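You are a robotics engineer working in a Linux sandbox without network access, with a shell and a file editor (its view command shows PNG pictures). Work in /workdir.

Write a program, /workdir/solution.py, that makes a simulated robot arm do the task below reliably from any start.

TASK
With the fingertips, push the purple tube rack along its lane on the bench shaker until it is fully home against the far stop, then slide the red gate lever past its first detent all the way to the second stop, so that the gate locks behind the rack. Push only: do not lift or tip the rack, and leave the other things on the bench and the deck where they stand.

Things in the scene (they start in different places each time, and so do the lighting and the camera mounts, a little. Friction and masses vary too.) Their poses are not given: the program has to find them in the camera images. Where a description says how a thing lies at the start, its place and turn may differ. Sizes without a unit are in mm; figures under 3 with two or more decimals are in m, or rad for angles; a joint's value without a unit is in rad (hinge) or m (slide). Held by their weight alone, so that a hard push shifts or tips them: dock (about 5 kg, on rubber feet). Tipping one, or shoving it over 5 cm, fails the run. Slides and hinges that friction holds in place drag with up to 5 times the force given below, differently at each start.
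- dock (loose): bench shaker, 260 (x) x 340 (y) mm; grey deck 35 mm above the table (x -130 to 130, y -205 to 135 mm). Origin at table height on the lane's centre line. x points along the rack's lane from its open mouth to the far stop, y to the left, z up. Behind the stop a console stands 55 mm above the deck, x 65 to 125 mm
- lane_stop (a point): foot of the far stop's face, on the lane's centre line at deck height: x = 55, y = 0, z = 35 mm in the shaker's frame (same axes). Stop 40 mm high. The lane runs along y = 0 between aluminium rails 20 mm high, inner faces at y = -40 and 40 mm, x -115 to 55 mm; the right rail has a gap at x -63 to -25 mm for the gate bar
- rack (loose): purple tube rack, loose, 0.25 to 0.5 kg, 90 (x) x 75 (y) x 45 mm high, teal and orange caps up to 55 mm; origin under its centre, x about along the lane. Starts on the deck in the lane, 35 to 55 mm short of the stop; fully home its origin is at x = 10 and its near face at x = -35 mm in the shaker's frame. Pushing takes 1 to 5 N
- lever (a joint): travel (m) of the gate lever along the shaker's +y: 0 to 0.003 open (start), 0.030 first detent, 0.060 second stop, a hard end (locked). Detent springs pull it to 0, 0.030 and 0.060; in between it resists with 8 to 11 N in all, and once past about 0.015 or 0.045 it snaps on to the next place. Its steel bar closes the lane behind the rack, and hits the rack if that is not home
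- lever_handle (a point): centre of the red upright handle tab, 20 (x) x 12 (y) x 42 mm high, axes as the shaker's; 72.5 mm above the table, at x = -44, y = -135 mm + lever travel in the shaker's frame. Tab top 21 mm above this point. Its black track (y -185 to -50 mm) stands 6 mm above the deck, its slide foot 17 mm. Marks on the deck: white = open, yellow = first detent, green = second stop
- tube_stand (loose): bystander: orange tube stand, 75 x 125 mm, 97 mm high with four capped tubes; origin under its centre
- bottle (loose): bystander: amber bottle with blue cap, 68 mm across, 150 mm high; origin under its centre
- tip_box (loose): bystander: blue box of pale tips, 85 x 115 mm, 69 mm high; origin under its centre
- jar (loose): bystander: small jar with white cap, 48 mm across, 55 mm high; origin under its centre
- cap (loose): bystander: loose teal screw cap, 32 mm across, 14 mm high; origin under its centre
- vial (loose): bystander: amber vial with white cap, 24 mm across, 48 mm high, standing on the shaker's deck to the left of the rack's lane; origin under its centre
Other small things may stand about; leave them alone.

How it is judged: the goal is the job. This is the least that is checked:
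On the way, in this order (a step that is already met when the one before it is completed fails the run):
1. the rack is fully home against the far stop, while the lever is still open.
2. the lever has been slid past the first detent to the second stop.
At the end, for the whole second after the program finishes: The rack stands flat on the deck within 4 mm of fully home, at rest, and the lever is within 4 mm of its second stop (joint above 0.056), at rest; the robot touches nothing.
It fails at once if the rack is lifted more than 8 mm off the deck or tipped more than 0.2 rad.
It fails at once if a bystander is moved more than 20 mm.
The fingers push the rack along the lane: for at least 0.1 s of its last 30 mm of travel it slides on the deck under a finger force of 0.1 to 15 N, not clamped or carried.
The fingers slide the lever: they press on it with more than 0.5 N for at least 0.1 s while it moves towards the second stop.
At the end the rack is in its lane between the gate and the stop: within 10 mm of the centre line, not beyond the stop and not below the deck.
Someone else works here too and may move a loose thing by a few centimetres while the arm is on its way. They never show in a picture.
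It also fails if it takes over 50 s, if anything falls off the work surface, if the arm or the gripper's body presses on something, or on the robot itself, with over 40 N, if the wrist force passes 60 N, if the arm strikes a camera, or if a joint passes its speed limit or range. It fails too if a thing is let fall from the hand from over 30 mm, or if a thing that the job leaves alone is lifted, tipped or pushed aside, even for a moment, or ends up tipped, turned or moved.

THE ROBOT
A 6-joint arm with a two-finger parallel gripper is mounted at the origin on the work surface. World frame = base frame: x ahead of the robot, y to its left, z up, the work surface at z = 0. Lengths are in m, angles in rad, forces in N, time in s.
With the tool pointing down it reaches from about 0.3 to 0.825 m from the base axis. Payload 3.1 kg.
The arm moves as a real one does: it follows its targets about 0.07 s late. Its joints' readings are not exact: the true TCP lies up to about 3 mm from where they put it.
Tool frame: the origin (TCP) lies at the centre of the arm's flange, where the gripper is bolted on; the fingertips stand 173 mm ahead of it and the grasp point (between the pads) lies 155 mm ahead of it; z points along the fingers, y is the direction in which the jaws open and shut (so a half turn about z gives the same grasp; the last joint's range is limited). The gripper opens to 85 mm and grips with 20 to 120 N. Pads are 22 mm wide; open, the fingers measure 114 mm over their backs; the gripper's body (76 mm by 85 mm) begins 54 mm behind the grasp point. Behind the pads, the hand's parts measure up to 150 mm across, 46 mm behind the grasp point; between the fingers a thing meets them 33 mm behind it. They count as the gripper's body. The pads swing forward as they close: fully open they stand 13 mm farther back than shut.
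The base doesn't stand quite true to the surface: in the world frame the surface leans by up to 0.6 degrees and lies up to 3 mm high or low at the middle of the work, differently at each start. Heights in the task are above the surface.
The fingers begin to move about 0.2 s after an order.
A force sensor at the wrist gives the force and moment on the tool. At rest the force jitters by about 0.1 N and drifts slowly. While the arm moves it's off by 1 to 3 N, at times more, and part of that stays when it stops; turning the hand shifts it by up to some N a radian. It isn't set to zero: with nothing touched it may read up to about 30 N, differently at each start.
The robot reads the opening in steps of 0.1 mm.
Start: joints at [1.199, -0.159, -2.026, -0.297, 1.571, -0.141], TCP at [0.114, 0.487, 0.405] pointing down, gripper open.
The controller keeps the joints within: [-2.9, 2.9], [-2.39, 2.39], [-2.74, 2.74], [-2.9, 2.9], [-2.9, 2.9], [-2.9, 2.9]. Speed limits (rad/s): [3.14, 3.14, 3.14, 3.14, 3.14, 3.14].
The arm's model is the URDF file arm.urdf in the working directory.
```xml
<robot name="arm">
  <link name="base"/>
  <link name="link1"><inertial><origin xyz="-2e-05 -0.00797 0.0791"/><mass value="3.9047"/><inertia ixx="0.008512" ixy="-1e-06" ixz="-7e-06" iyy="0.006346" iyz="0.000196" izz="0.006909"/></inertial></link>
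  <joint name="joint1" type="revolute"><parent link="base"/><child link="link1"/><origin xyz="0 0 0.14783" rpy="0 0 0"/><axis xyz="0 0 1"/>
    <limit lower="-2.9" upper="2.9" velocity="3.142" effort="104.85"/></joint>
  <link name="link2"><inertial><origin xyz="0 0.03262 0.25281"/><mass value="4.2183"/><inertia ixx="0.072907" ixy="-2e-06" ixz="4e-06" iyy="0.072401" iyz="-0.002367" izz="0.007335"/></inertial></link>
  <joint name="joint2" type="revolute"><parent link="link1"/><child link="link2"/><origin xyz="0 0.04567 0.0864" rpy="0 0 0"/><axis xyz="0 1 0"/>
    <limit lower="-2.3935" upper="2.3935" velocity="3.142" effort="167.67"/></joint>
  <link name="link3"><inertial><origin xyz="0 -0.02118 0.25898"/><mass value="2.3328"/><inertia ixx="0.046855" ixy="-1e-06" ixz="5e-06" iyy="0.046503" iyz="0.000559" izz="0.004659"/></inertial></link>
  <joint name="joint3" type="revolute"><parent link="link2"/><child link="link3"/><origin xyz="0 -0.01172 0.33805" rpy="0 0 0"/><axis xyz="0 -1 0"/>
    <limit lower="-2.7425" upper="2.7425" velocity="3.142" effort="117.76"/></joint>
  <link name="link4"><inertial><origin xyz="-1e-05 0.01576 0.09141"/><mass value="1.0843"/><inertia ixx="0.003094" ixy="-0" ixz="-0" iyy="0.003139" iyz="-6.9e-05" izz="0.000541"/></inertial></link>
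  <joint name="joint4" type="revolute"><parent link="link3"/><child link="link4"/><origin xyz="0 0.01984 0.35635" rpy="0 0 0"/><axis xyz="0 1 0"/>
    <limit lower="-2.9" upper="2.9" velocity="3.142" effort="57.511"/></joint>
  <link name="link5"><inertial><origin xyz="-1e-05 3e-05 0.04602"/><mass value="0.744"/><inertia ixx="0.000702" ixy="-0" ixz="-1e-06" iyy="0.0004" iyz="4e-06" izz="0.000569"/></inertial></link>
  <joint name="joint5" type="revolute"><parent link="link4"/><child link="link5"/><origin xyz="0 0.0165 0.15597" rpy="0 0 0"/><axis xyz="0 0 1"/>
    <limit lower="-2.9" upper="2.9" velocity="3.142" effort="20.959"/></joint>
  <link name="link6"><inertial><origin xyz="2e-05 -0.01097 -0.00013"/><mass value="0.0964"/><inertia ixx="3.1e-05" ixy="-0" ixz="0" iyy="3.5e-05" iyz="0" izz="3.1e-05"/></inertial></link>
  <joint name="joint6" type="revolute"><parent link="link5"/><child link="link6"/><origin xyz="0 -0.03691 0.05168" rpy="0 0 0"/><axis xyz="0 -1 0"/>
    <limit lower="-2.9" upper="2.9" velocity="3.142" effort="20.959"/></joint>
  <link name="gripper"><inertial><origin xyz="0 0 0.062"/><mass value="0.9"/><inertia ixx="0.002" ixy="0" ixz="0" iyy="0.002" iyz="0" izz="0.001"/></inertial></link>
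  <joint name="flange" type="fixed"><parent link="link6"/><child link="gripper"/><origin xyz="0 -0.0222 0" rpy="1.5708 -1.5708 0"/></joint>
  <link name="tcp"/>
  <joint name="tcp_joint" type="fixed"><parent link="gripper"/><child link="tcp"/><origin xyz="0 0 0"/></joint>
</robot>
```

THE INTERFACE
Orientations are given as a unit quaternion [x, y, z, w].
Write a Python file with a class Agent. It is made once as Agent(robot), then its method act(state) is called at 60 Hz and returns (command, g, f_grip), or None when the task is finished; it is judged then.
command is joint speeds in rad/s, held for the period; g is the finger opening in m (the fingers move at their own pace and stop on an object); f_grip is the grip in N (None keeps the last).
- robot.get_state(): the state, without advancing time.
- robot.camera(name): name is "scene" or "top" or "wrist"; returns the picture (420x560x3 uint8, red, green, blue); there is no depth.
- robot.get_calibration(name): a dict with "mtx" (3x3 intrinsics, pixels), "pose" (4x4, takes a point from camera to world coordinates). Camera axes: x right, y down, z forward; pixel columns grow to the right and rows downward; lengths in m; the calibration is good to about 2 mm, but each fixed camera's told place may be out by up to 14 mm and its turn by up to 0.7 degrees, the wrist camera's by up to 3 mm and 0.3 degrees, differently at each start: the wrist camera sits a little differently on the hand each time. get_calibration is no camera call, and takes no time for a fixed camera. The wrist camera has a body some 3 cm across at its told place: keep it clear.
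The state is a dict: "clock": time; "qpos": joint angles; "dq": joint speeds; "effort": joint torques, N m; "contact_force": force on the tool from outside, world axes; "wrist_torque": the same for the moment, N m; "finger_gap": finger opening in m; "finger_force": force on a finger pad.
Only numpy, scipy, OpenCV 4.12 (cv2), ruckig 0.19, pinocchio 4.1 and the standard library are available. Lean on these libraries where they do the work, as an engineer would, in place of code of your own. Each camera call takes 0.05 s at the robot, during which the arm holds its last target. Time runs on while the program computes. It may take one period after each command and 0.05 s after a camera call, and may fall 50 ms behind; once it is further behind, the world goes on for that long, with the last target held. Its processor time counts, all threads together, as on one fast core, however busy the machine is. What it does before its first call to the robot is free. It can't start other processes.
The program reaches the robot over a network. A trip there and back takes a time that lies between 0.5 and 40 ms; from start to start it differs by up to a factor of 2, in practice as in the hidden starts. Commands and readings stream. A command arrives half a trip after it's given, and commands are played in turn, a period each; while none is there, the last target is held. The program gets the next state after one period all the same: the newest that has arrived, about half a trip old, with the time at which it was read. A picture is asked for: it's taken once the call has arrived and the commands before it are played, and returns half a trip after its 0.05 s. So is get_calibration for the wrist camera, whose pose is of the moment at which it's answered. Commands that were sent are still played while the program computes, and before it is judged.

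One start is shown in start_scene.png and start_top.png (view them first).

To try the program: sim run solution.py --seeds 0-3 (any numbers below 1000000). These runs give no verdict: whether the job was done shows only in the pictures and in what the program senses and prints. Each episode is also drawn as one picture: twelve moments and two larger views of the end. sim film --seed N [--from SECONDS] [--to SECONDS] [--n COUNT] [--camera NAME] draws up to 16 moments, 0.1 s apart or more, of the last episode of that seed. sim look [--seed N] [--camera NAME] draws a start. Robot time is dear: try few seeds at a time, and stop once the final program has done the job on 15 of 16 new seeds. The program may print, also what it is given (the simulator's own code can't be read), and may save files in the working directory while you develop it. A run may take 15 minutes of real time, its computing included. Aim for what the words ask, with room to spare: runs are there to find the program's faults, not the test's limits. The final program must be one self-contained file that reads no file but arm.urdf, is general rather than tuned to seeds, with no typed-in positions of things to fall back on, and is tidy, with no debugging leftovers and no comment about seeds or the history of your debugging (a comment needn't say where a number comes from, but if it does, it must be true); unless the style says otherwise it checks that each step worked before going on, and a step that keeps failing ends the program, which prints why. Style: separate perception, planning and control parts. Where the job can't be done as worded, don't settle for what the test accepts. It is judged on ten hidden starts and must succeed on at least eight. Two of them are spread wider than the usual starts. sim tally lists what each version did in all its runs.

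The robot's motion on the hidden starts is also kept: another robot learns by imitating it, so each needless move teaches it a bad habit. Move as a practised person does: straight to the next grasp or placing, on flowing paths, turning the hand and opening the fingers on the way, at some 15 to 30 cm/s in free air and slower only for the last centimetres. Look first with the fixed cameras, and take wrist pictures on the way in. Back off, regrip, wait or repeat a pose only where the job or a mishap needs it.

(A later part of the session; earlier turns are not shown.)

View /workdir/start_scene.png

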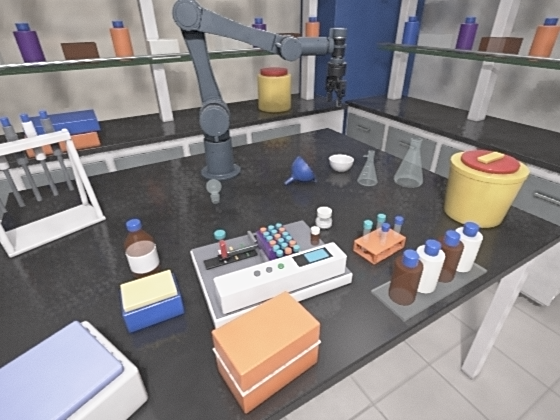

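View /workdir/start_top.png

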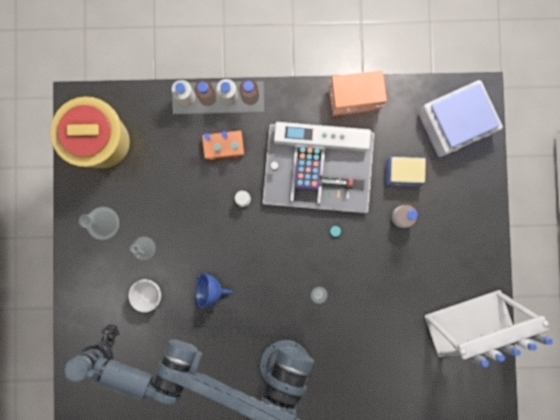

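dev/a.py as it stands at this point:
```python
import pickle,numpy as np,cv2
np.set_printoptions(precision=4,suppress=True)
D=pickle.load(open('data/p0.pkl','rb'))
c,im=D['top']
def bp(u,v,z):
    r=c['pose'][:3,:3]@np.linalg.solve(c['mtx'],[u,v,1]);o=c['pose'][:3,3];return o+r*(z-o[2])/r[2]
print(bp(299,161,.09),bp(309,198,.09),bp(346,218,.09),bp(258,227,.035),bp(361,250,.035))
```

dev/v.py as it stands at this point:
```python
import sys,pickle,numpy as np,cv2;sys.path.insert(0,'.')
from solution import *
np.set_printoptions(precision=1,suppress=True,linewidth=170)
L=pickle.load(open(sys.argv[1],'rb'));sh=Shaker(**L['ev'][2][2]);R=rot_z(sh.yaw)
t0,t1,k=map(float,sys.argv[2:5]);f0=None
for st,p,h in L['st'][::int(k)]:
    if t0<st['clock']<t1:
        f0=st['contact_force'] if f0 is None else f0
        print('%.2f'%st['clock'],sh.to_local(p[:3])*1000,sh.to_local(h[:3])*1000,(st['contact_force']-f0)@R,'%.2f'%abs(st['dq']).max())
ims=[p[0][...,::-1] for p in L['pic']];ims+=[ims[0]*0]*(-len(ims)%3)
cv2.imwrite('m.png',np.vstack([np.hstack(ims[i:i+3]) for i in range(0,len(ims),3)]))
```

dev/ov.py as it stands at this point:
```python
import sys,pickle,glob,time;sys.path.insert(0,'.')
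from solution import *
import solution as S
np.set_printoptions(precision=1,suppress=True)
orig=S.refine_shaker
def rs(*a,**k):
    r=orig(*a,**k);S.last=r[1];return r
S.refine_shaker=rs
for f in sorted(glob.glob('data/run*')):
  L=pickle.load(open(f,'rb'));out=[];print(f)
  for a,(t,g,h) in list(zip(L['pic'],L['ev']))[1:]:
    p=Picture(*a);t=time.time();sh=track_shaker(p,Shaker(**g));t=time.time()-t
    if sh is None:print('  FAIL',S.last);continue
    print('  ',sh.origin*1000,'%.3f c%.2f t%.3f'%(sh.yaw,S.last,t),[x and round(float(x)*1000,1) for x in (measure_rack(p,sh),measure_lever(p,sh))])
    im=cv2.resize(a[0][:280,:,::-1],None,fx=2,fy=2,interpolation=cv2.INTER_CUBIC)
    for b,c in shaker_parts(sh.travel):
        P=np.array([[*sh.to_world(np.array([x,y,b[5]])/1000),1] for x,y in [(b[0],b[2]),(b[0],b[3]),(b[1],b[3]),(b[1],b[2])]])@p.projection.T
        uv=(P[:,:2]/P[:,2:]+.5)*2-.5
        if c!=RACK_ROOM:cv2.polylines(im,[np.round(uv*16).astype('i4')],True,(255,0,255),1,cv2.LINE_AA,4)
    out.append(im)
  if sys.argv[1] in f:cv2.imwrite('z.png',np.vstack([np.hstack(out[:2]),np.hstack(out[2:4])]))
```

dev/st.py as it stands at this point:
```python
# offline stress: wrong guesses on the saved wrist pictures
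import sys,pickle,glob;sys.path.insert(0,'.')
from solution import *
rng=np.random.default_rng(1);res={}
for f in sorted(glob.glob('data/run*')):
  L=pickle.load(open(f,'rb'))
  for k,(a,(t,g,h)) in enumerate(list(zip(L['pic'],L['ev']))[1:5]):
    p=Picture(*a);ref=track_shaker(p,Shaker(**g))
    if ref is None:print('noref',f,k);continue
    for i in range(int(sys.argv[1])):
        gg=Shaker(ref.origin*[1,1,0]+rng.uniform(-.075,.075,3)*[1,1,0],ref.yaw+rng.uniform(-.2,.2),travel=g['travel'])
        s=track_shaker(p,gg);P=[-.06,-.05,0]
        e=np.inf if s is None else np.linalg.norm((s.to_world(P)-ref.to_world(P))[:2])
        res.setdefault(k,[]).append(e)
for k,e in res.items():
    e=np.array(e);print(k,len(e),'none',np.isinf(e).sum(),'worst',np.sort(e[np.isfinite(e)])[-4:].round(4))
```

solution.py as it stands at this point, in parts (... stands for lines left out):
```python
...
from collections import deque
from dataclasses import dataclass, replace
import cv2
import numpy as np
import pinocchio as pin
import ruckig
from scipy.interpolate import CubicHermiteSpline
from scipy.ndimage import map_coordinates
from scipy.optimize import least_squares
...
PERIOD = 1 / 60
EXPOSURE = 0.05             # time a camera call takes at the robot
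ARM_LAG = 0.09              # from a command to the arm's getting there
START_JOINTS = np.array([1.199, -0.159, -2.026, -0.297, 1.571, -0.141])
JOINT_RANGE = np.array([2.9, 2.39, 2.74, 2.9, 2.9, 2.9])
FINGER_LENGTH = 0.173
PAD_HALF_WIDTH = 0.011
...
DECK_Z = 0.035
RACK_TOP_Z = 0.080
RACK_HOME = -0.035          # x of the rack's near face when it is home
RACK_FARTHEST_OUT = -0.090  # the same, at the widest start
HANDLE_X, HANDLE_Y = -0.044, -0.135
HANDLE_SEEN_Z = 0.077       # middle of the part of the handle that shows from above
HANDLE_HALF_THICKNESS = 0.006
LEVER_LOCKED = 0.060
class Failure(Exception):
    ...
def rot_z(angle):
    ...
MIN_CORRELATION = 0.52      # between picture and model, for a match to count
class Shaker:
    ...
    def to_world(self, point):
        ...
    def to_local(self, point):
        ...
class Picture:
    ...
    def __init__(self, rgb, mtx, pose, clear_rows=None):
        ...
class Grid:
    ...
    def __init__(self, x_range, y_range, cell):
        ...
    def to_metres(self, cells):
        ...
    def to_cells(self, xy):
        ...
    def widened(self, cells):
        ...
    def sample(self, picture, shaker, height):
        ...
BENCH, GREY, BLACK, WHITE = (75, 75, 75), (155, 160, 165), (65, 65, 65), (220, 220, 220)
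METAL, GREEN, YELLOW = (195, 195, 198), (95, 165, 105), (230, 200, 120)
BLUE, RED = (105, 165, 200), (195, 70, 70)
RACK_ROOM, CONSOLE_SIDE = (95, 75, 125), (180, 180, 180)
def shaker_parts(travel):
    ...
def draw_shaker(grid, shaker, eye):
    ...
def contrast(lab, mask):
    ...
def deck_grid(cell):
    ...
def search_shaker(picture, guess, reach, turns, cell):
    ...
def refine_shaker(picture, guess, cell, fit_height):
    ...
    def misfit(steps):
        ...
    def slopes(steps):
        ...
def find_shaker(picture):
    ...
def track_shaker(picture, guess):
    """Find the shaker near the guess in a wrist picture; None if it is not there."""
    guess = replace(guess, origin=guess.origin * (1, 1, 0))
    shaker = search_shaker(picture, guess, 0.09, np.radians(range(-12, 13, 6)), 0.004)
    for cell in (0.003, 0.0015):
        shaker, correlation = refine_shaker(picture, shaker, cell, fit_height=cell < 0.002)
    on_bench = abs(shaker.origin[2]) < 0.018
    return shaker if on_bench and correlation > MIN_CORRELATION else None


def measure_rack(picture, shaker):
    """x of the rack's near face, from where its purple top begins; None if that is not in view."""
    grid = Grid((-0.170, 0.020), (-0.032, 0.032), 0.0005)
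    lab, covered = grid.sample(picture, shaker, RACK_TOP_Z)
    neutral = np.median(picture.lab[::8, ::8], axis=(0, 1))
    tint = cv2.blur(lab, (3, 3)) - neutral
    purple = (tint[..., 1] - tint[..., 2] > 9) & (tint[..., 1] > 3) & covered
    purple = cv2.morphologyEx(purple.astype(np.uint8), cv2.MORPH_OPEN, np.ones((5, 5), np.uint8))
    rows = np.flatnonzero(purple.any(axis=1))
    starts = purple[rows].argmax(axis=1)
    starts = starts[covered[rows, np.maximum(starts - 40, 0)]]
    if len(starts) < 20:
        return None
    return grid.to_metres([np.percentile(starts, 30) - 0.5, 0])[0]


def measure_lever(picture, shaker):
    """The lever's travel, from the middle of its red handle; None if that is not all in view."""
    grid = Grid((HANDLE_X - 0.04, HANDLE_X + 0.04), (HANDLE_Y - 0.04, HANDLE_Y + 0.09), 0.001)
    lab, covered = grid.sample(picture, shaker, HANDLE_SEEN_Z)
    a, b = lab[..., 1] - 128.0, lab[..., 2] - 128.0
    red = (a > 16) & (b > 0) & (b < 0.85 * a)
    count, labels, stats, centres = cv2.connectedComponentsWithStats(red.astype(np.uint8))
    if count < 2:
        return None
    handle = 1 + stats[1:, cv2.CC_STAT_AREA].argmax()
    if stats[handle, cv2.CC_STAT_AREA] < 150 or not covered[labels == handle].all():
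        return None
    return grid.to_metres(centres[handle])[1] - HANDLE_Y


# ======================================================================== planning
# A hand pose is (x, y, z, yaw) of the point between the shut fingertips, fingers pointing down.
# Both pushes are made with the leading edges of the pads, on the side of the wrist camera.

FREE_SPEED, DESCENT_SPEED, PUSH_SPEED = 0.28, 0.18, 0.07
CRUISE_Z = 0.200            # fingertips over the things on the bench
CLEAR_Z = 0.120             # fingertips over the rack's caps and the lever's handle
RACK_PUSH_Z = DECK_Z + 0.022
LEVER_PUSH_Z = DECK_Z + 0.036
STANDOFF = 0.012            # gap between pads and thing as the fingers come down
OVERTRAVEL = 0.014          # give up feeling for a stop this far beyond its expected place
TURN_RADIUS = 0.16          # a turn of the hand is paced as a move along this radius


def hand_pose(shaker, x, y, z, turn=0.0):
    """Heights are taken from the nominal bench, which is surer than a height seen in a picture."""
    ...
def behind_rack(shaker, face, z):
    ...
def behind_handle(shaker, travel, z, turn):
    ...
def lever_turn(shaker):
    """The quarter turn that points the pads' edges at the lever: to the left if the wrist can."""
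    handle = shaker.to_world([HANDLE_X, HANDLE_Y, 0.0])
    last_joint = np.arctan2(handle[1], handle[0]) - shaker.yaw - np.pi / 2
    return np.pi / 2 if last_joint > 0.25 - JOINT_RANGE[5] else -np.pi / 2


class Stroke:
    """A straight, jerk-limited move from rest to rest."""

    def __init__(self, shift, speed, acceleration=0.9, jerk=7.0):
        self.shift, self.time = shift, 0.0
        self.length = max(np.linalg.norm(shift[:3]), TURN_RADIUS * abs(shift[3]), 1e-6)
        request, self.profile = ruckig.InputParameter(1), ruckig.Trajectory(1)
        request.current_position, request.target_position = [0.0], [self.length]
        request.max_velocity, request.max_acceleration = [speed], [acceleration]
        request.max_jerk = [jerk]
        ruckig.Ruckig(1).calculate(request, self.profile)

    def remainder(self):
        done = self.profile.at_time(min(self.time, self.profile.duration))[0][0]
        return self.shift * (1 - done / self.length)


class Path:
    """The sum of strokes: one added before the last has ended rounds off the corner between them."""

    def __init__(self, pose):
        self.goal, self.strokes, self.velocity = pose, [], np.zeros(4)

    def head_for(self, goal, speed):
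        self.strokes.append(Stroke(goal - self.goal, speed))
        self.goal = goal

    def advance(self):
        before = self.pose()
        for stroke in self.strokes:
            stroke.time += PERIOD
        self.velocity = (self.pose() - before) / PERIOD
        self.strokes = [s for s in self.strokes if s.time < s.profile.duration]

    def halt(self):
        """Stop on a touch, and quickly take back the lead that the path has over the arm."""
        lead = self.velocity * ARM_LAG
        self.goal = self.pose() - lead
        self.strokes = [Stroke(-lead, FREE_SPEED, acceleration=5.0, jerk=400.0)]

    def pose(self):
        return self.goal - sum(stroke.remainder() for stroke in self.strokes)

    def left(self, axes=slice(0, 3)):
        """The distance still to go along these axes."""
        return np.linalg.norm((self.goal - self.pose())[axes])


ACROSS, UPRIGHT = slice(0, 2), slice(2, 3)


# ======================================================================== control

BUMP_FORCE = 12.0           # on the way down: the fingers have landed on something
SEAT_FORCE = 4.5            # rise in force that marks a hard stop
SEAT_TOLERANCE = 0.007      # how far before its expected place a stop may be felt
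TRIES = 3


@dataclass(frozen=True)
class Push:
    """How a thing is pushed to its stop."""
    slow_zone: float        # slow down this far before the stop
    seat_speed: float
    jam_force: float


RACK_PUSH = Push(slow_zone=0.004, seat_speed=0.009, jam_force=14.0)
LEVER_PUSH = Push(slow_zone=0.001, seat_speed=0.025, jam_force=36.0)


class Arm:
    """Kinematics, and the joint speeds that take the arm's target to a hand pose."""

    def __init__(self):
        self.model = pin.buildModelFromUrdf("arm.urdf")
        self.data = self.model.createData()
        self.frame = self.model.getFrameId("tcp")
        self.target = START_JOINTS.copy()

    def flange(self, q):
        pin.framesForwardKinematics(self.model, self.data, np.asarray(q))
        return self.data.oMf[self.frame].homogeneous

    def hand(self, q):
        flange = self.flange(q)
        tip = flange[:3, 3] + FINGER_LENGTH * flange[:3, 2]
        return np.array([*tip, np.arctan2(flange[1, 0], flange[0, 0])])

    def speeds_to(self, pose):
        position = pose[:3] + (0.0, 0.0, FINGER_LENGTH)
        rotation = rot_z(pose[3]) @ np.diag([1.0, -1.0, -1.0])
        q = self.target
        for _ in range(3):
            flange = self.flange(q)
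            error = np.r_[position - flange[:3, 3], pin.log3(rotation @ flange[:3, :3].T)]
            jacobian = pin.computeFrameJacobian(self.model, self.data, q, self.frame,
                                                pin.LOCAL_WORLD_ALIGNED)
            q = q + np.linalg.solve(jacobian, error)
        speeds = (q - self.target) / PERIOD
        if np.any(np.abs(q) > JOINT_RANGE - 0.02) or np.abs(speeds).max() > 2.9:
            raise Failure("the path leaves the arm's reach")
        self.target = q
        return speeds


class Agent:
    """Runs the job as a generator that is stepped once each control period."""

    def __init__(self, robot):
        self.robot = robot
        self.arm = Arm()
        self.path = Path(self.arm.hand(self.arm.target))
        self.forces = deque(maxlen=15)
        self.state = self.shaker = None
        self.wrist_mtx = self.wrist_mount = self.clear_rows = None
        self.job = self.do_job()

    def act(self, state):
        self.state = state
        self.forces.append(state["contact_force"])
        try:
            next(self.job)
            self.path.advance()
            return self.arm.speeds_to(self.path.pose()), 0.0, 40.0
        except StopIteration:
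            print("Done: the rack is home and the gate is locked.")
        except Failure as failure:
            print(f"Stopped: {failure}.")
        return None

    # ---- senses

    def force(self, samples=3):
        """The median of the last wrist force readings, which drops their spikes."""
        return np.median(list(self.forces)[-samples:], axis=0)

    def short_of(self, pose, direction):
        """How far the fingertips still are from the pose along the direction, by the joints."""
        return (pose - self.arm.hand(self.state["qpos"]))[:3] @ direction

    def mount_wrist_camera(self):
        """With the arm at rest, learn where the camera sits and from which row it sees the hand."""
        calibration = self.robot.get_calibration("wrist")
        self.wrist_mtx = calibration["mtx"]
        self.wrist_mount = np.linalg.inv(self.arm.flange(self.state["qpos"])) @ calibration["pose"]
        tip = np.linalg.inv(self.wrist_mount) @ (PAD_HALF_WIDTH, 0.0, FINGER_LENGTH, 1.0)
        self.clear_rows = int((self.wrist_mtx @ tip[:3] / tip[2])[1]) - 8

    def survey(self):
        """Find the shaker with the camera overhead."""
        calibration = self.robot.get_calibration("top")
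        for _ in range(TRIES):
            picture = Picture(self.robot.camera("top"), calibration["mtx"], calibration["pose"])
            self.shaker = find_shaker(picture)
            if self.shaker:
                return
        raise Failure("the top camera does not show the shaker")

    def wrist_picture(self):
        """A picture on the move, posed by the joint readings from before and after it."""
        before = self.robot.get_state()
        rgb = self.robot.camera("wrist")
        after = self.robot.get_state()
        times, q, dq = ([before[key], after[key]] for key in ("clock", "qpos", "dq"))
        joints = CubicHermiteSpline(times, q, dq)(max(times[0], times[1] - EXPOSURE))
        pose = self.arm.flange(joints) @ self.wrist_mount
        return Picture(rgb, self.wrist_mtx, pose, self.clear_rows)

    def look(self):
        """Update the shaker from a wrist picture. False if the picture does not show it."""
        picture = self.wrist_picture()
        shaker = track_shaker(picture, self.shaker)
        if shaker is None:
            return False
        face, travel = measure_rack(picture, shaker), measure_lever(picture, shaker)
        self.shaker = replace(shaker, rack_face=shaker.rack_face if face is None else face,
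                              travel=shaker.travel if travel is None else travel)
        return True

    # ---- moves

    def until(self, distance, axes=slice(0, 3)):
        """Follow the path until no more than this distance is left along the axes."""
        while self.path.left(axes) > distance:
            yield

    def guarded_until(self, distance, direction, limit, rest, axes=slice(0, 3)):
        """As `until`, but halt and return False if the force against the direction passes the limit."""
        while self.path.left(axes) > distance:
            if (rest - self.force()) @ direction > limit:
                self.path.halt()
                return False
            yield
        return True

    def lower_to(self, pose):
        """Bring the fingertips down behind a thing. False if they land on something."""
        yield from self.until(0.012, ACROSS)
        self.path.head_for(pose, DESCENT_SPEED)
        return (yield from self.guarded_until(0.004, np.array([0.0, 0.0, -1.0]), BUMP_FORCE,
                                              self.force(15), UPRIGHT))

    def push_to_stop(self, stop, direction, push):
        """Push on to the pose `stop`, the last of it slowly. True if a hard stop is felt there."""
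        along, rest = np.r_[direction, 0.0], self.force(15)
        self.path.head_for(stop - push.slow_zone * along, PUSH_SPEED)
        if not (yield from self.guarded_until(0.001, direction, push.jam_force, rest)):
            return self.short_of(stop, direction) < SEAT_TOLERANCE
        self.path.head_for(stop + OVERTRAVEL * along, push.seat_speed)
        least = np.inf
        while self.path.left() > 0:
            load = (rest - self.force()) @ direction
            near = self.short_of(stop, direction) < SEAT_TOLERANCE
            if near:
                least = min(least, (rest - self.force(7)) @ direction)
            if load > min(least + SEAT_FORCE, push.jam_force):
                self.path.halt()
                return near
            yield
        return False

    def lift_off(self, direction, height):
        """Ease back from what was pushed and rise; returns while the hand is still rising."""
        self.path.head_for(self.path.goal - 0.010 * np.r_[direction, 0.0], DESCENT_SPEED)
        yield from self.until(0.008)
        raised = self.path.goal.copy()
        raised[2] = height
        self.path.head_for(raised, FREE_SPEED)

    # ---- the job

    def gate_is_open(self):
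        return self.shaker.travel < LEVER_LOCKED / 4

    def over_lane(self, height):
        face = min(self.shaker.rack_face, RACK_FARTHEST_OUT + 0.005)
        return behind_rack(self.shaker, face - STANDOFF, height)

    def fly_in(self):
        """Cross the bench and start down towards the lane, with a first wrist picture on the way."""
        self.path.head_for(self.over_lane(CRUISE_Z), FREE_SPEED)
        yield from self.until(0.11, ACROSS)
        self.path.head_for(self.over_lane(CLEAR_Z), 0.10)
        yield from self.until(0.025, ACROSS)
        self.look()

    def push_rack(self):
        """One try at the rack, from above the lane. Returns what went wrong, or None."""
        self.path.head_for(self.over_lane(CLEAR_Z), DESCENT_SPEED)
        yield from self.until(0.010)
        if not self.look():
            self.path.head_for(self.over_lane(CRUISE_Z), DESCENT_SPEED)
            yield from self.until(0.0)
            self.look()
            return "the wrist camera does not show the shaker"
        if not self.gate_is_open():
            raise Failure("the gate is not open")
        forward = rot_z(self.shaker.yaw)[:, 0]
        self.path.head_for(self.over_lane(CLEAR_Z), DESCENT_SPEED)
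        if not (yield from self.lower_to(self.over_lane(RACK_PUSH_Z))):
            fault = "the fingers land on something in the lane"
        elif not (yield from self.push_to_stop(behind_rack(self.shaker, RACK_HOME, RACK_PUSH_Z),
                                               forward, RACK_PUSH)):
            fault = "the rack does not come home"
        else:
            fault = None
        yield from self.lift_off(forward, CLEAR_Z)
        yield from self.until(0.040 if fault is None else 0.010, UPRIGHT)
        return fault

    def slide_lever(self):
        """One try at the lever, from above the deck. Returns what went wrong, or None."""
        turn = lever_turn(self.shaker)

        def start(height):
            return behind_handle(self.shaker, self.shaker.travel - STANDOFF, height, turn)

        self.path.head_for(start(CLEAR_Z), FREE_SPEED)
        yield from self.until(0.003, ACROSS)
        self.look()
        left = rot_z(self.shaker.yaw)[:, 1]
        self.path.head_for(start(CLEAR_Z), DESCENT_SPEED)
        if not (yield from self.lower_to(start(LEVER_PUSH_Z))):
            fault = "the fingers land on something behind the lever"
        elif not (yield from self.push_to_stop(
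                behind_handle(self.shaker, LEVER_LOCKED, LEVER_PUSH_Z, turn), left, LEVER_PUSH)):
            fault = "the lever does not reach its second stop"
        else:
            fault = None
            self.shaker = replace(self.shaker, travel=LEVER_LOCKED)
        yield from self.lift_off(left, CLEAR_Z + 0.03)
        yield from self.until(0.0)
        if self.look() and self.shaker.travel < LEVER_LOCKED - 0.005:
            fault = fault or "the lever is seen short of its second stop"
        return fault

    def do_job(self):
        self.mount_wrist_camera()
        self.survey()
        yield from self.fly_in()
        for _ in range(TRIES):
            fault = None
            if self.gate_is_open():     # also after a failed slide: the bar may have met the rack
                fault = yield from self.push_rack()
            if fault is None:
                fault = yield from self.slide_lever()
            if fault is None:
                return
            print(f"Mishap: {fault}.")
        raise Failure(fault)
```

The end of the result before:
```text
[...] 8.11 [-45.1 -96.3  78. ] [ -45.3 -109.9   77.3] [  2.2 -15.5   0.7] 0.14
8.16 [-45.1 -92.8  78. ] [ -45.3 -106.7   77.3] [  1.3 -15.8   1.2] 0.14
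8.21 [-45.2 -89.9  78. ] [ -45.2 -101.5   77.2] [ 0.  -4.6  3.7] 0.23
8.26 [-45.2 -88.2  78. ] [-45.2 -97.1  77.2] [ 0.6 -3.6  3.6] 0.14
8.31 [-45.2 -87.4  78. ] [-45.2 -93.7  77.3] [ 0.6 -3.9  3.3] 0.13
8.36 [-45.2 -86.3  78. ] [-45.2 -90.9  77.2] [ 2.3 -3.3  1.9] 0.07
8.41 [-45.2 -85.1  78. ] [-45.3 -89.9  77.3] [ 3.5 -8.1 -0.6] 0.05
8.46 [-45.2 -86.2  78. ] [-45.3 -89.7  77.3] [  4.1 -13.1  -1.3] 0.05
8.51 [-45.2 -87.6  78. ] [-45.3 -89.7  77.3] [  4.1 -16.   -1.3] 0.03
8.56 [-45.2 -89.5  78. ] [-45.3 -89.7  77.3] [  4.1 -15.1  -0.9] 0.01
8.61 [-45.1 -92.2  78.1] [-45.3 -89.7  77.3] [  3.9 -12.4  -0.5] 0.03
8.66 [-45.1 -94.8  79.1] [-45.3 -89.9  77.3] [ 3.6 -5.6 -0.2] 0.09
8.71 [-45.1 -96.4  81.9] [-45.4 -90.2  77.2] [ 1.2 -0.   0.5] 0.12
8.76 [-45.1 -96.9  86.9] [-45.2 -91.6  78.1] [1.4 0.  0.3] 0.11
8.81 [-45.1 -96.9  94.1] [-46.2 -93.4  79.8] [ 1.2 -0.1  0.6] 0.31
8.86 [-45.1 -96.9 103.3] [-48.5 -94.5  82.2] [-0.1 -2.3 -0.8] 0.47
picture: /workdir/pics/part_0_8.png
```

```bash
cd /workdir; python - <<'E'
s=open('solution.py').read()
def rep(a,b):
    global s
    assert s.count(a)==1,a
    s=s.replace(a,b)
rep("CLEAR_Z = 0.120             # fingertips over the rack's caps and the lever's handle","CROSSING_Z = 0.135          # fingertips on their way across the deck\nCLEAR_Z = 0.116             # fingertips just clear of the rack's caps and the lever's handle")
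rep("SEAT_TOLERANCE = 0.007      # how far before its expected place a stop may be felt\n","")
rep("    seat_speed: float\n","    seat_speed: float\n    tolerance: float        # how far before its expected place the stop may be felt\n")
rep("seat_speed=0.009, jam","seat_speed=0.009, tolerance=0.007, jam")
rep("seat_speed=0.025, jam_force=36.0","seat_speed=0.025, tolerance=0.010, jam_force=30.0")
s=s.replace("SEAT_TOLERANCE","push.tolerance")
a=s.index("    def look(self)");b=s.index("    # ---- moves")
s=s[:a]+'''    def look(self):
        """Update what is known from a wrist picture. Returns the names of the things it showed."""
        picture = self.wrist_picture()
        shaker = track_shaker(picture, self.shaker)
        if shaker is None:
            return set()
        readings = {"rack_face": measure_rack(picture, shaker),
                    "travel": measure_lever(picture, shaker)}
        readings = {name: value for name, value in readings.items() if value is not None}
        self.shaker = replace(shaker, **readings)
        return set(readings)

'''+s[b:]
rep('''        if not self.look():
            self.path''','''        if "rack_face" not in self.look():
            self.path''')
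rep('"the wrist camera does not show the shaker"','"the wrist camera does not show the rack in its lane"')
rep("yield from self.lift_off(forward, CLEAR_Z)\n        yield from self.until(0.040 if fault is None else 0.010, UPRIGHT)","yield from self.lift_off(forward, CROSSING_Z)\n        yield from self.until(0.055 if fault is None else 0.020, UPRIGHT)")
rep('''        self.path.head_for(start(CLEAR_Z), FREE_SPEED)
''','''        self.path.head_for(start(CROSSING_Z), FREE_SPEED)
        yield from self.until(0.030, ACROSS)
        self.path.head_for(start(CLEAR_Z), PUSH_SPEED)
''')
rep('''lift_off(left, CLEAR_Z + 0.03)
        yield from self.until(0.0)
        if self.look() and self.shaker.travel < LEVER_LOCKED - 0.005:
            fault = fault or "the lever is seen short of its second stop"
        return fault
''','''lift_off(left, CROSSING_Z + 0.015)
        yield from self.until(0.0)
        if "travel" not in self.look():
            return fault
        if self.shaker.travel > LEVER_LOCKED - 0.005:
            return None
        return fault or "the lever is seen short of its second stop"
''')
open('solution.py','w').write(s)
E
cat > dev/inj.py <<'E'

_B=Agent
class Agent(_B):
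    n=0;m=0
    def look(s):
        s.n+=1;r=_B.look(s)
        if s.n==1: s.shaker=replace(s.shaker,origin=s.shaker.origin+[0.035,-0.03,0],yaw=s.shaker.yaw+.08)
        return r
    def push_to_stop(s,stop,d,j):
        s.m+=1
        if s.m==1:
            s.path.head_for(stop-0.02*np.r_[d,0],PUSH_SPEED);yield from s.until(0);return True
        return (yield from _B.push_to_stop(s,stop,d,j))
E
cat solution.py dev/wrap.py dev/inj.py > dev/injected.py; sim run dev/injected.py --seeds 11
```

```text
seed 11: ran (10.92 s, 0.28 s of it while the program computed)
  peaks (forces smoothed over 0.04 s; joint_speed as a share of its limit): {'wrist_N': 21.07, 'joint_speed': 0.66}
  printed:
    top o=[483.1 -71.1   0. ] yaw=-0.226 face=-90.0 tr=0.0 0.83
    look t=2.55 True o=[499.5 -75.3  -4.7] yaw=-0.241 face=-89.3 tr=0.0 0.84 0.051
    look t=3.18 True o=[499.6 -73.4  -6. ] yaw=-0.236 face=-67.8 tr=1.1 0.69 0.059
    look t=6.65 True o=[499.6 -73.5  -8.6] yaw=-0.218 face=-67.8 tr=-2.2 0.77 0.049
    push 7.19-8.57 True short 7.0
    look t=9.46 False o=[499.6 -73.5  -8.6] yaw=-0.218 face=-67.8 tr=60.0 0.5 0.048
    Done: the rack is home and the gate is locked.
    data/run_4831466.pkl
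seed 11 drawn, picture: /workdir/pics/film_14_11.png
1 run
```

View /workdir/pics/film_14_11.png

```bash
cd /workdir; python dev/v.py data/run_4831466.pkl 2.9 9.3 4
```

View /workdir/m.png

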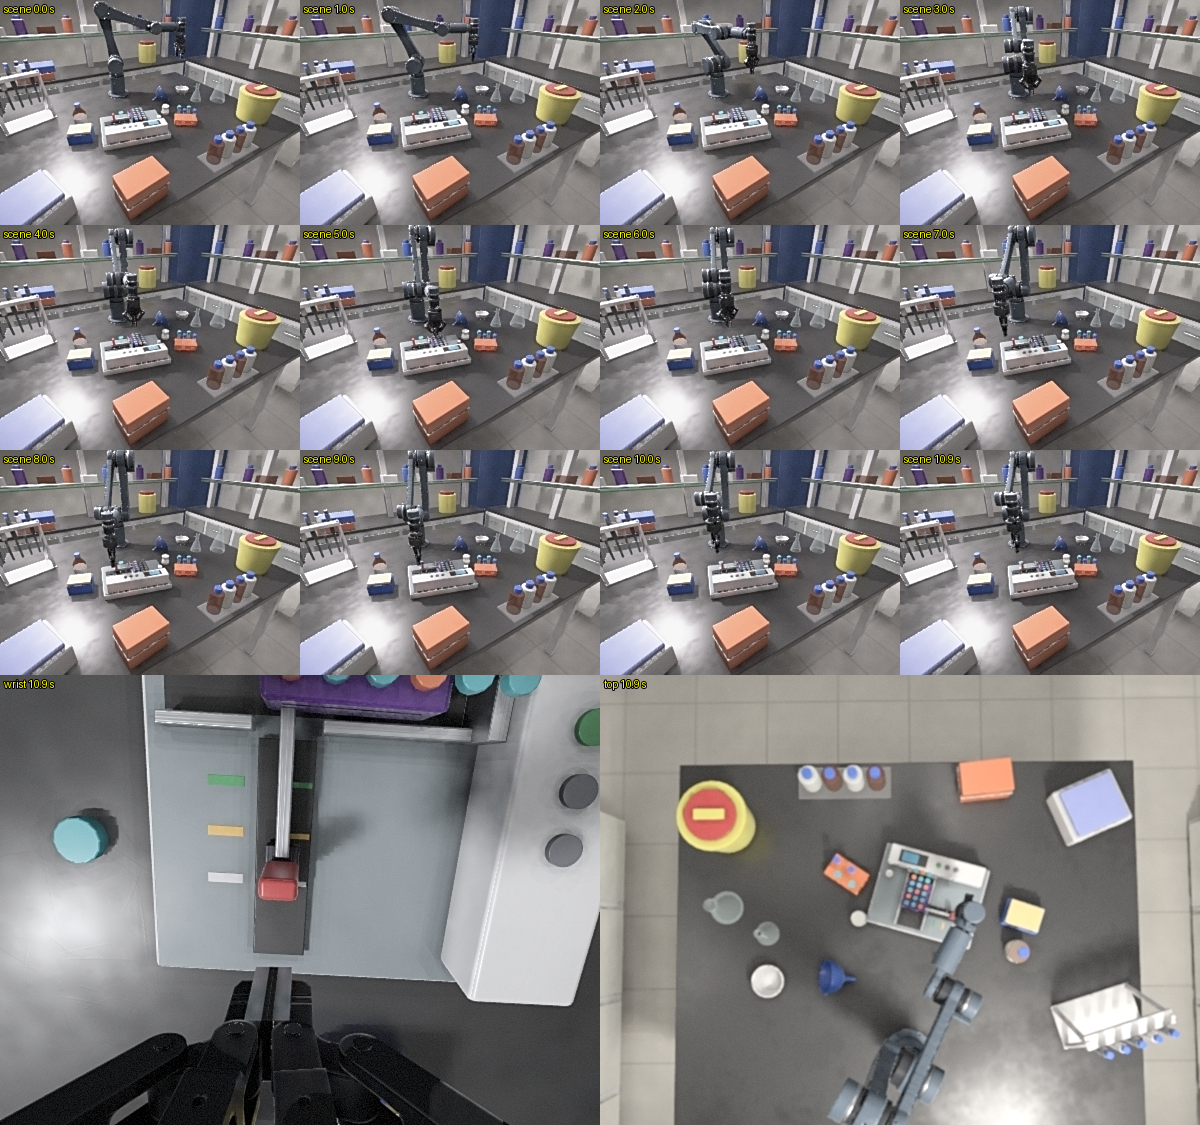

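```text
2.97 [-99.4 -17.3 151.3] [-116.6   -9.1  164.8] [0. 0. 0.] 0.79
3.03 [-88.8 -22.5 144.7] [-108.7  -13.9  155.2] [ 0.5  0.3 -1.7] 0.85
3.10 [-79.6 -27.  138. ] [-97.9 -19.1 148.8] [ 0.9 -0.2 -0.4] 0.85
3.17 [-73.6 -29.9 131.3] [-87.7 -24.1 142.2] [ 0.4  0.1 -1.2] 0.77
3.37 [-71.3 -30.9 125.6] [-75.6 -31.2 130.8] [-0.   0.6 -1.4] 0.08
3.43 [-72.7 -29.6 122.6] [-72.3 -31.  130.3] [2.  0.8 0.6] 0.30
3.50 [-77.4 -25.7 122. ] [-71.1 -31.3 126.4] [ 1.   0.8 -2.4] 0.20
3.57 [-84.5 -19.7 122. ] [-71.6 -31.3 125.6] [ 2.8 -1.4  0.6] 0.24
3.63 [-92.6 -12.9 122. ] [-77.9 -26.3 123. ] [ 0.6  0.8 -2.2] 0.36
3.70 [-100.    -6.7  122. ] [-84.3 -20.1 123.8] [-0.   0.8 -0.4] 0.43
3.77 [-105.3   -2.3  121.7] [-92.2 -13.4 123.7] [-0.1  0.8 -1.3] 0.41
3.83 [-107.6   -0.4  119.3] [-98.8  -7.2 123.9] [ 0.3  0.7 -1.5] 0.31
3.90 [-108.    -0.   113.1] [-103.2   -1.1  123.1] [ 0.5  0.6 -0.7] 0.23
3.97 [-108.     0.   103.3] [-106.7    2.   118.3] [-0.5  0.5 -1.3] 0.35
4.03 [-108.     0.    91.6] [-106.3    1.9  112.2] [0.7 1.1 0.3] 0.64
4.10 [-108.     0.    80.1] [-106.4    1.9  101.7] [ 0.6 -0.1 -1.3] 0.80
4.17 [-108.     0.    70.8] [-106.7    1.8   89.7] [ 0.1 -0.1 -1.8] 0.84
4.23 [-108.     0.    65.2] [-107.2    1.8   78.4] [ 0.2  0.9 -2.3] 0.72
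4.30 [-107.3   -0.    63.2] [-107.6    1.7   69.9] [-0.   0.6 -3.2] 0.47
4.37 [-104.4   -0.    63. ] [-107.5    1.4   65.5] [ 0.6  0.5 -1.9] 0.22
4.43 [-99.8   0.   63. ] [-106.8    1.4   63.5] [ 0.9  0.8 -0.1] 0.17
4.50 [-95.2   0.   63. ] [-106.1    1.4   60.6] [-0.8  0.2 -2.2] 0.23
4.57 [-90.5   0.   63. ] [-100.7    1.    61.3] [ 0.1  0.4 -1.2] 0.23
4.63 [-85.8  -0.   63. ] [-95.3   0.6  61.8] [-0.8  0.2 -0.2] 0.24
4.70 [-81.2   0.   63. ] [-90.3   0.2  61.9] [-0.6  0.5 -1.9] 0.23
4.77 [-76.5  -0.   63. ] [-85.3   0.2  62. ] [-0.9  0.9 -1.9] 0.22
4.83 [-71.8  -0.   63. ] [-80.4   0.2  62.2] [-0.4  0.6 -1.8] 0.22
4.90 [-67.8   0.   63. ] [-75.5   0.2  62.3] [-0.6  1.  -1.8] 0.22
4.97 [-66.1  -0.   63. ] [-70.9  -0.   62.5] [ 0.4 -0.1 -1.6] 0.19
5.03 [-66.  -0.  63.] [-67.4  -0.1  62.7] [ 0.6  0.1 -1.4] 0.10
5.10 [-66.7  -0.   63. ] [-66.3  -0.1  62.7] [-0.4  0.2 -1. ] 0.02
5.17 [-69.4  -0.   63. ] [-66.2  -0.1  62.7] [-0.   0.2 -1.2] 0.00
5.23 [-73.1  -0.   63.7] [-66.3  -0.1  62.9] [ 0.8  0.6 -1.9] 0.06
5.30 [-75.5  -0.   67. ] [-68.2  -0.4  63.8] [ 0.6  0.3 -1.2] 0.18
5.37 [-76.   -0.   74.1] [-71.4  -0.6  65.5] [ 0.1  0.5 -1.4] 0.30
5.43 [-76.   -0.   85.1] [-73.8  -0.5  69.8] [ 0.2  0.8 -1.8] 0.44
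5.50 [-76.   -0.1  98.7] [-76.8  -0.6  76. ] [ 0.2  0.6 -2.4] 0.73
5.57 [-75.8  -1.2 112.8] [-78.4  -0.5  86.3] [ 0.3  0.9 -2.2] 0.86
5.63 [-75.1  -4.5 125.2] [-77.5  -0.6 100.7] [ 0.1  1.1 -1.7] 0.89
5.70 [-73.9 -10.5 134.3] [-76.8  -0.8 114.8] [-0.1 -0.9 -1. ] 0.79
5.77 [-72.3 -19.  139.3] [-75.5  -2.6 126.6] [ 0.1 -1.1 -0.8] 0.96
5.83 [-70.1 -29.8 140.9] [-73.9  -9.5 134.6] [ 0.3  0.4 -0.6] 1.40
5.90 [-67.8 -41.8 141. ] [-72.  -18.  138.4] [ 0.7  1.7 -0.3] 1.79
5.97 [-65.4 -53.9 141. ] [-70.  -29.2 140. ] [-0.4  0.  -1.7] 2.01
6.03 [-63.  -65.9 141. ] [-67.5 -41.2 140.9] [ 0.7 -1.  -1.8] 2.06
6.10 [-60.7 -78.  141. ] [-65.6 -53.2 140.5] [ 0.  -0.2 -0.4] 2.07
6.17 [-58.3 -90.1 141. ] [-63.7 -65.2 140. ] [ 0.5 -0.  -1.1] 2.06
6.23 [ -55.9 -102.2  141. ] [-61.6 -77.1 139.6] [ 0.7 -0.4 -2. ] 2.06
6.30 [ -53.5 -114.3  141. ] [-59.  -89.2 139.7] [ 0.8 -0.3 -1.8] 2.05
6.37 [ -51.2 -126.4  141. ] [ -56.5 -101.2  139.8] [ 0.6 -0.7 -1.2] 2.04
6.43 [ -48.9 -138.   141. ] [ -54.  -113.3  139.8] [ 0.3 -0.2 -2.2] 2.03
6.50 [ -46.9 -147.9  140.4] [ -51.5 -125.2  139.8] [-0.4 -0.5 -2. ] 1.95
6.57 [ -45.5 -155.3  137.4] [ -49.2 -136.5  139.7] [ 0.8 -0.6 -1. ] 1.68
6.63 [ -44.5 -160.1  132.9] [ -47.3 -147.   138.7] [ 0.8  0.2 -0.7] 1.29
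6.79 [ -43.9 -162.6  127.9] [ -47.  -160.1  131.7] [ 1.3  0.1 -2. ] 0.17
6.86 [ -42.7 -164.6  121.3] [ -45.1 -161.2  131. ] [ 1.1  0.2 -0. ] 0.29
6.92 [ -41.4 -166.5  113.4] [ -43.  -162.5  126.8] [ 1.7 -0.5 -0.3] 0.36
6.99 [ -40.9 -167.1  104.1] [ -40.1 -164.7  121.5] [ 1.6 -0.  -0.9] 0.44
7.06 [ -40.9 -167.1   94.1] [ -38.2 -166.8  114.1] [ 1.2 -0.5 -0.6] 0.51
7.12 [ -40.9 -167.1   85.2] [ -38.  -167.5  104.3] [ 0.5 -0.  -1. ] 0.55
7.19 [ -40.9 -167.1   79.4] [ -38.2 -167.4   94.2] [ 0.4 -0.4 -1.4] 0.50
7.26 [ -40.9 -166.4   77.3] [ -38.6 -167.3   85.8] [ 1.2  0.2 -1.9] 0.35
7.33 [ -41.  -163.5   77. ] [ -38.9 -167.2   81. ] [ 0.9 -0.5 -2.2] 0.17
7.39 [ -41.1 -158.9   77. ] [ -39.5 -166.9   79.3] [ 1.1 -0.1 -1.6] 0.05
7.46 [ -41.1 -154.3   77. ] [ -40.5 -165.9   78.3] [ 0.2 -3.9 -0.9] 0.17
7.53 [ -41.2 -149.6   77. ] [ -41.4 -160.2   76.2] [ 1.   0.1 -1.8] 0.15
7.59 [ -41.3 -144.9   77. ] [ -42.1 -154.9   75.2] [ 0.8 -0.3 -1.6] 0.16
7.66 [ -41.4 -140.3   77. ] [ -42.1 -149.7   75.4] [ 0.8  0.2 -0.9] 0.16
7.72 [ -41.5 -135.6   77. ] [ -42.1 -145.6   75.9] [ 4.8 -9.1 -7.3] 0.31
7.79 [ -41.6 -130.9   77. ] [ -42.4 -143.2   76. ] [  7.7 -15.6 -10.6] 0.13
7.86 [ -41.7 -126.3   77. ] [ -42.8 -139.3   76. ] [  4.5 -16.4  -8.5] 0.14
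7.92 [ -41.7 -121.6   77. ] [ -43.1 -135.3   76. ] [  3.  -17.7  -7.8] 0.14
7.99 [ -41.8 -116.9   77. ] [ -43.6 -132.1   76. ] [ -0.5 -21.   -6. ] 0.14
8.06 [ -41.9 -112.3   77. ] [ -43.7 -127.4   75.9] [ -0.3 -19.5  -5.2] 0.14
8.12 [ -42.  -107.6   77. ] [ -43.7 -122.7   75.9] [ -0.1 -18.8  -5.3] 0.14
8.19 [ -42.1 -103.    77. ] [ -43.8 -118.1   75.9] [ -0.5 -19.5  -5.1] 0.15
8.26 [-42.2 -98.3  77. ] [ -43.9 -113.5   75.9] [ -0.9 -19.3  -5.3] 0.14
8.32 [-42.2 -95.   77. ] [ -43.9 -108.8   75.9] [ -0.1 -19.2  -5.5] 0.14
8.39 [-42.3 -93.8  77. ] [ -43.9 -104.4   75.9] [ -0.7 -17.7  -4.8] 0.12
8.46 [-42.3 -92.5  77. ] [ -43.9 -101.4   75.8] [ -0.2 -15.8  -4.9] 0.05
8.53 [-42.3 -90.9  77. ] [ -43.9 -100.6   75.9] [  0.4 -19.7  -5.9] 0.04
8.59 [-42.3 -91.6  77. ] [-43.9 -99.6  75.9] [ -0.6 -20.4  -5.4] 0.05
8.66 [-42.3 -93.4  77. ] [-43.9 -97.8  75.8] [ -0.7 -16.1  -4.5] 0.04
8.72 [-42.2 -96.6  77.1] [-43.9 -97.6  75.8] [ -1.2 -13.7  -4.1] 0.00
8.79 [ -42.1 -100.1   78.2] [-43.9 -97.8  75.8] [-0.5 -8.6 -3.5] 0.09
8.86 [ -42.1 -102.1   82.4] [-43.8 -98.1  75.7] [ 0.1 -1.7 -2.2] 0.10
8.93 [ -42.1 -102.3   90.5] [-44.  -99.4  77.3] [ 1.3 -1.  -0.7] 0.25
8.99 [ -42.1 -102.3  102.4] [ -45.4 -100.1   81.3] [ 0.9 -0.7 -2.5] 0.46
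9.06 [ -42.1 -102.3  116.4] [ -45.2 -100.3   90.7] [ 0.9 -0.7 -1.7] 0.66
9.12 [ -42.1 -102.3  130.4] [ -44.7 -100.4  103.6] [ 0.8 -1.5 -1.5] 0.78
9.19 [ -42.1 -102.3  142.3] [ -44.2 -100.5  118.1] [ 1.6 -0.8 -0.4] 0.79
9.26 [ -42.1 -102.3  150.6] [ -43.6 -100.7  132. ] [ 0.8 -0.4 -0.7] 0.68
```

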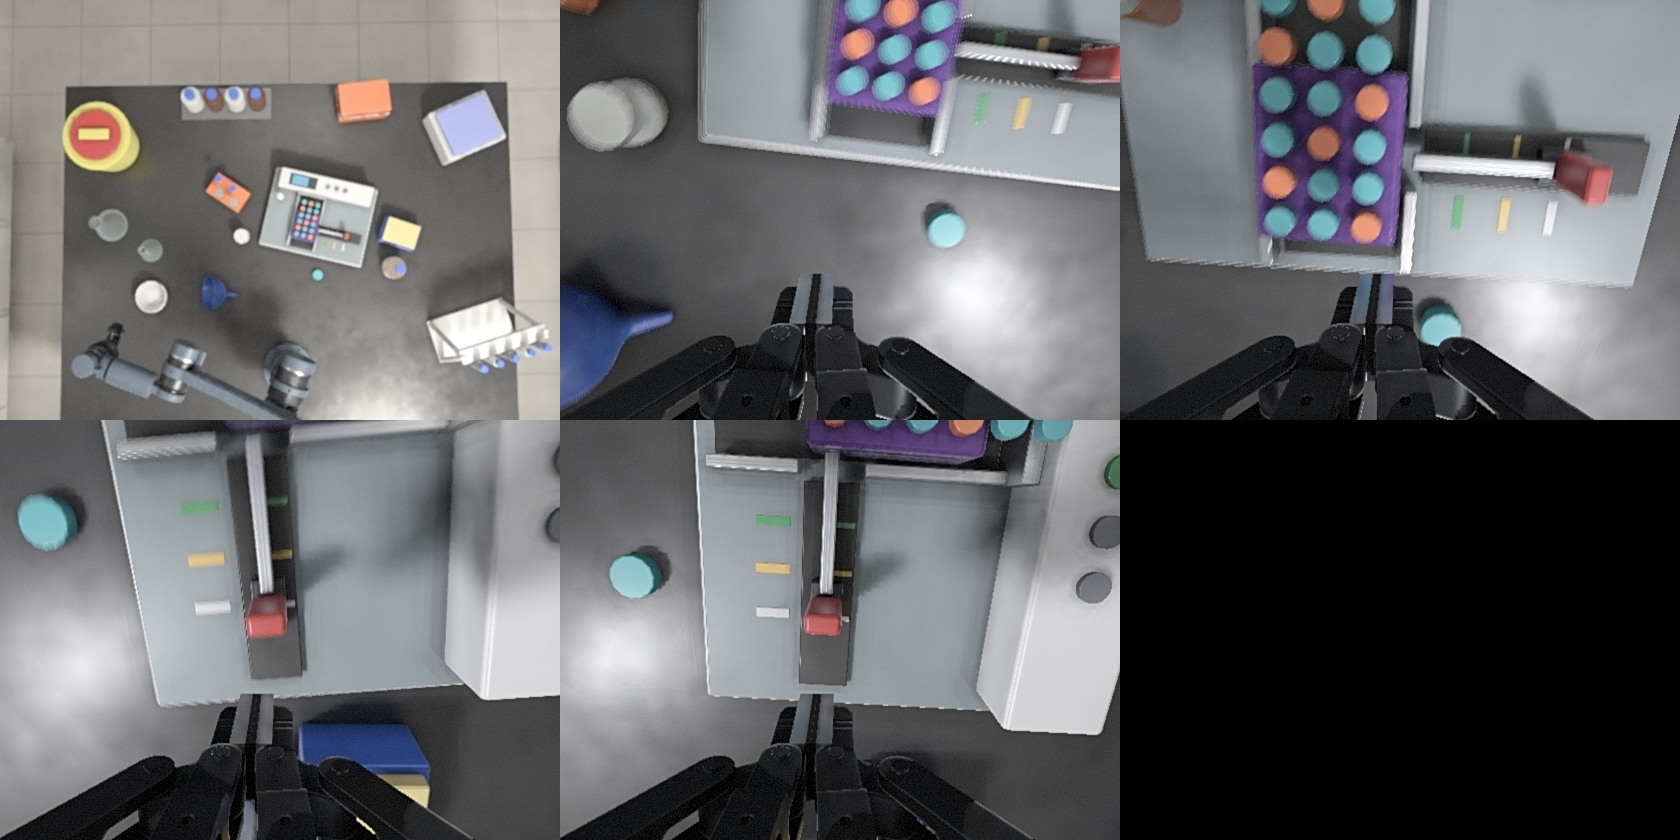

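```bash
cd /workdir; python - <<'E'
s=open('solution.py').read()
def rep(a,b):
    global s
    assert s.count(a)==1,a
    s=s.replace(a,b)
# perception
rep('''    for cell in (0.003, 0.0015):
        shaker, correlation = refine_shaker(picture, shaker, cell, fit_height=cell < 0.002)
''','''    shaker, _ = refine_shaker(picture, shaker, 0.003, fit_height=False)
    travel = measure_lever(picture, shaker)
    if travel is not None:
        shaker = replace(shaker, travel=travel)
    shaker, correlation = refine_shaker(picture, shaker, 0.0015, fit_height=True)
''')
a=s.index("    rows = np.flatnonzero(purple");b=s.index("def measure_lever")
s=s[:a]+'''    rows = np.flatnonzero(purple.any(axis=1))
    if len(rows) < 20:
        return None
    starts = purple[rows].argmax(axis=1)
    face = round(np.percentile(starts, 8))      # the caps hide the edge in most rows
    if not covered[rows[starts <= face], max(face - 12, 0)].all():
        return None
    return grid.to_metres([face, 0])[0]


'''+s[b:]
# planning
rep("FREE_SPEED, DESCENT_SPEED, PUSH_SPEED = 0.28, 0.18, 0.07","FREE_SPEED, DESCENT_SPEED = 0.28, 0.18")
rep("LEVER_PUSH_Z = DECK_Z + 0.036\n","""# The lever is pushed slightly downhill: the pads' friction then presses the shaker onto its feet.
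LEVER_START_Z, LEVER_END_Z = DECK_Z + 0.042, DECK_Z + 0.030
""")
rep("start(CLEAR_Z), PUSH_SPEED","start(CLEAR_Z), DESCENT_SPEED / 2")
rep("over_lane(CLEAR_Z), 0.10)","over_lane(CLEAR_Z), DESCENT_SPEED / 2)")
rep("start(LEVER_PUSH_Z)","start(LEVER_START_Z)")
rep("    slow_zone: float  ","    speed: float\n    slow_zone: float  ")
rep("Push(slow_zone=0.004","Push(speed=0.07, slow_zone=0.004");rep("Push(slow_zone=0.001","Push(speed=0.06, slow_zone=0.001")
rep("TRIES = 3\n","DETENT_DROP = 5.0           # drop in force that marks the lever's snap into a detent\nDETENT_DUE = 0.024          # the first detent must have been felt this far before the second stop\nTRIES = 3\n")
a=s.index("    def guarded_until");b=s.index("    def lift_off")
s=s[:a]+'''    def lower_to(self, pose):
        """Bring the fingertips down behind a thing. False if they land on something."""
        yield from self.until(0.012, ACROSS)
        rest = self.force(15)
        self.path.head_for(pose, DESCENT_SPEED)
        while self.path.left(UPRIGHT) > 0.004:
            if (self.force() - rest)[2] > BUMP_FORCE:
                self.path.halt()
                return False
            yield
        return True

    def push_to_stop(self, stop, direction, push, detent_ahead=False):
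        """Push on to the pose `stop`, the last of it slowly. True if a hard stop is felt there.

        A detent that does not come means a jam: pushing on would shove the whole shaker.
        """
        along, rest = np.r_[direction, 0.0], self.force(15)
        self.path.head_for(stop - push.slow_zone * along, push.speed)
        seating, most, least = False, 0.0, np.inf
        while self.path.left() > 0:
            if not seating and self.path.left() < 0.001:
                self.path.head_for(stop + OVERTRAVEL * along, push.seat_speed)
                seating = True
            load, steady_load = ((rest - self.force(samples)) @ direction for samples in (3, 7))
            short = self.short_of(stop, direction)
            most = max(most, steady_load)
            if steady_load < most - DETENT_DROP:
                detent_ahead = False
            if short < push.tolerance:
                least = min(least, steady_load)
            if load > min(least + SEAT_FORCE, push.jam_force) or (detent_ahead and short < DETENT_DUE):
                self.path.halt()
                return short < push.tolerance
            yield
        return False

'''+s[b:]
a=s.index("        left = rot_z(self.shaker.yaw)[:, 1]");b=s.index("    def do_job")
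s=s[:a]+'''        left = rot_z(self.shaker.yaw)[:, 1]
        locked = behind_handle(self.shaker, LEVER_LOCKED, LEVER_END_Z, turn)
        self.path.head_for(start(CLEAR_Z), DESCENT_SPEED)
        if not (yield from self.lower_to(start(LEVER_START_Z))):
            fault = "the fingers land on something behind the lever"
        elif not (yield from self.push_to_stop(locked, left, LEVER_PUSH, self.gate_is_open())):
            fault = "the lever does not slide to its second stop"
        else:
            fault = "the lever is not seen at its second stop"
            self.shaker = replace(self.shaker, travel=LEVER_LOCKED)
        yield from self.lift_off(left, CROSSING_Z + 0.015)
        yield from self.until(0.0)
        seen_locked = "travel" in self.look() and self.shaker.travel > LEVER_LOCKED - 0.005
        return None if seen_locked else fault

'''+s[b:]
open('solution.py','w').write(s)
E
sed -i 's/stop,d,j)/stop,d,*j)/g; s/PUSH_SPEED/0.07/' dev/wrap.py dev/inj.py
OMP_NUM_THREADS=1 python dev/ov.py 4831466 | tail -45; OMP_NUM_THREADS=1 python dev/st.py 5
```

```text
data/run_2144635.pkl
   [481.3 122.7  -0.8] 0.228 c0.83 t0.047 [-84.5, None]
   [480.3 122.2  -4.2] 0.233 c0.80 t0.049 [-83.5, None]
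   [480.1 119.3  -2.8] 0.229 c0.77 t0.046 [None, -0.9]
   [480.  121.3  -1.6] 0.228 c0.78 t0.047 [-36.0, 59.3]
data/run_2144650.pkl
   [595.1 -24.2  -4.1] -0.208 c0.85 t0.047 [-80.0, None]
   [594.2 -24.4  -6.7] -0.210 c0.82 t0.045 [-80.0, 0.4]
   [597.8 -23.9  -8.1] -0.212 c0.85 t0.043 [None, -1.5]
   [597.5 -24.1  -5.6] -0.208 c0.74 t0.046 [None, 58.5]
data/run_4831466.pkl
   [499.5 -75.3  -4.7] -0.241 c0.84 t0.044 [-89.5, None]
   [499.2 -72.9  -5.1] -0.228 c0.70 t0.050 [None, 1.4]
   [499.2 -73.3  -9.6] -0.217 c0.72 t0.043 [None, -2.6]
   [512.2 -34.2  -5. ] -0.244 c0.59 t0.044 [None, 5.5]
data/run_4983803.pkl
   [498.5   7.7  -2. ] 0.142 c0.80 t0.045 [-74.0, None]
   [498.2   8.6  -4.6] 0.145 c0.76 t0.049 [-74.0, 1.1]
   [496.3   7.8  -3.6] 0.160 c0.76 t0.040 [None, -0.8]
   [497.1  10.8  -2.6] 0.142 c0.76 t0.044 [-36.0, 57.8]
data/run_5160580.pkl
   [520.2  28.5  -4. ] -0.108 c0.82 t0.048 [-90.5, None]
   [520.2  26.9  -6.5] -0.109 c0.83 t0.048 [-90.5, 1.6]
   [520.3  32.3  -5.3] -0.112 c0.77 t0.044 [None, 0.1]
   [519.3  31.3  -5.4] -0.108 c0.80 t0.044 [-36.0, 59.4]
data/run_5278165.pkl
   [520.1 -34.5  -2.5] -0.140 c0.82 t0.043 [-85.5, None]
   [519.3 -33.4  -4.3] -0.136 c0.82 t0.050 [-86.0, 1.8]
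   [517.6 -31.8  -4.3] -0.127 c0.76 t0.055 [None, -0.3]
   [518.3 -32.3  -2.7] -0.134 c0.75 t0.049 [-36.0, 58.9]
data/run_5309614.pkl
   [533.1 -16.4   0.4] -0.066 c0.85 t0.047 [-71.0, None]
   [532.  -14.6  -0.7] -0.059 c0.87 t0.041 [-70.5, -0.1]
   [532.3 -12.8   1. ] -0.055 c0.77 t0.045 [None, -1.0]
   [532.6 -12.    1.2] -0.057 c0.79 t0.045 [-35.5, 59.2]
data/run_5357575.pkl
   [536.3  76.1  -2.6] -0.180 c0.85 t0.044 [-80.5, None]
   [535.4  77.5  -5. ] -0.172 c0.79 t0.045 [-80.5, 1.0]
   [532.6  74.7  -4.6] -0.165 c0.72 t0.046 [None, -1.4]
   [534.2  74.8  -2.8] -0.172 c0.75 t0.044 [-36.0, 59.4]
data/run_6324333.pkl
   [619.9  -8.5  -2.9] 0.137 c0.76 t0.042 [-77.5, None]
   [619.1  -9.2  -5.6] 0.137 c0.82 t0.049 [-77.0, 3.0]
   [618.1  -5.8  -3.1] 0.150 c0.81 t0.046 [None, 1.9]
   [618.2  -2.6  -3.3] 0.139 c0.81 t0.045 [-36.5, 59.8]
0 55 none 0 worst [0.0003 0.0003 0.0004 0.0004]
1 55 none 0 worst [0.0014 0.0015 0.0016 0.0017]
2 55 none 0 worst [0.0011 0.0012 0.0014 0.0014]
3 55 none 7 worst [0.0013 0.0013 0.0013 0.0196]
```

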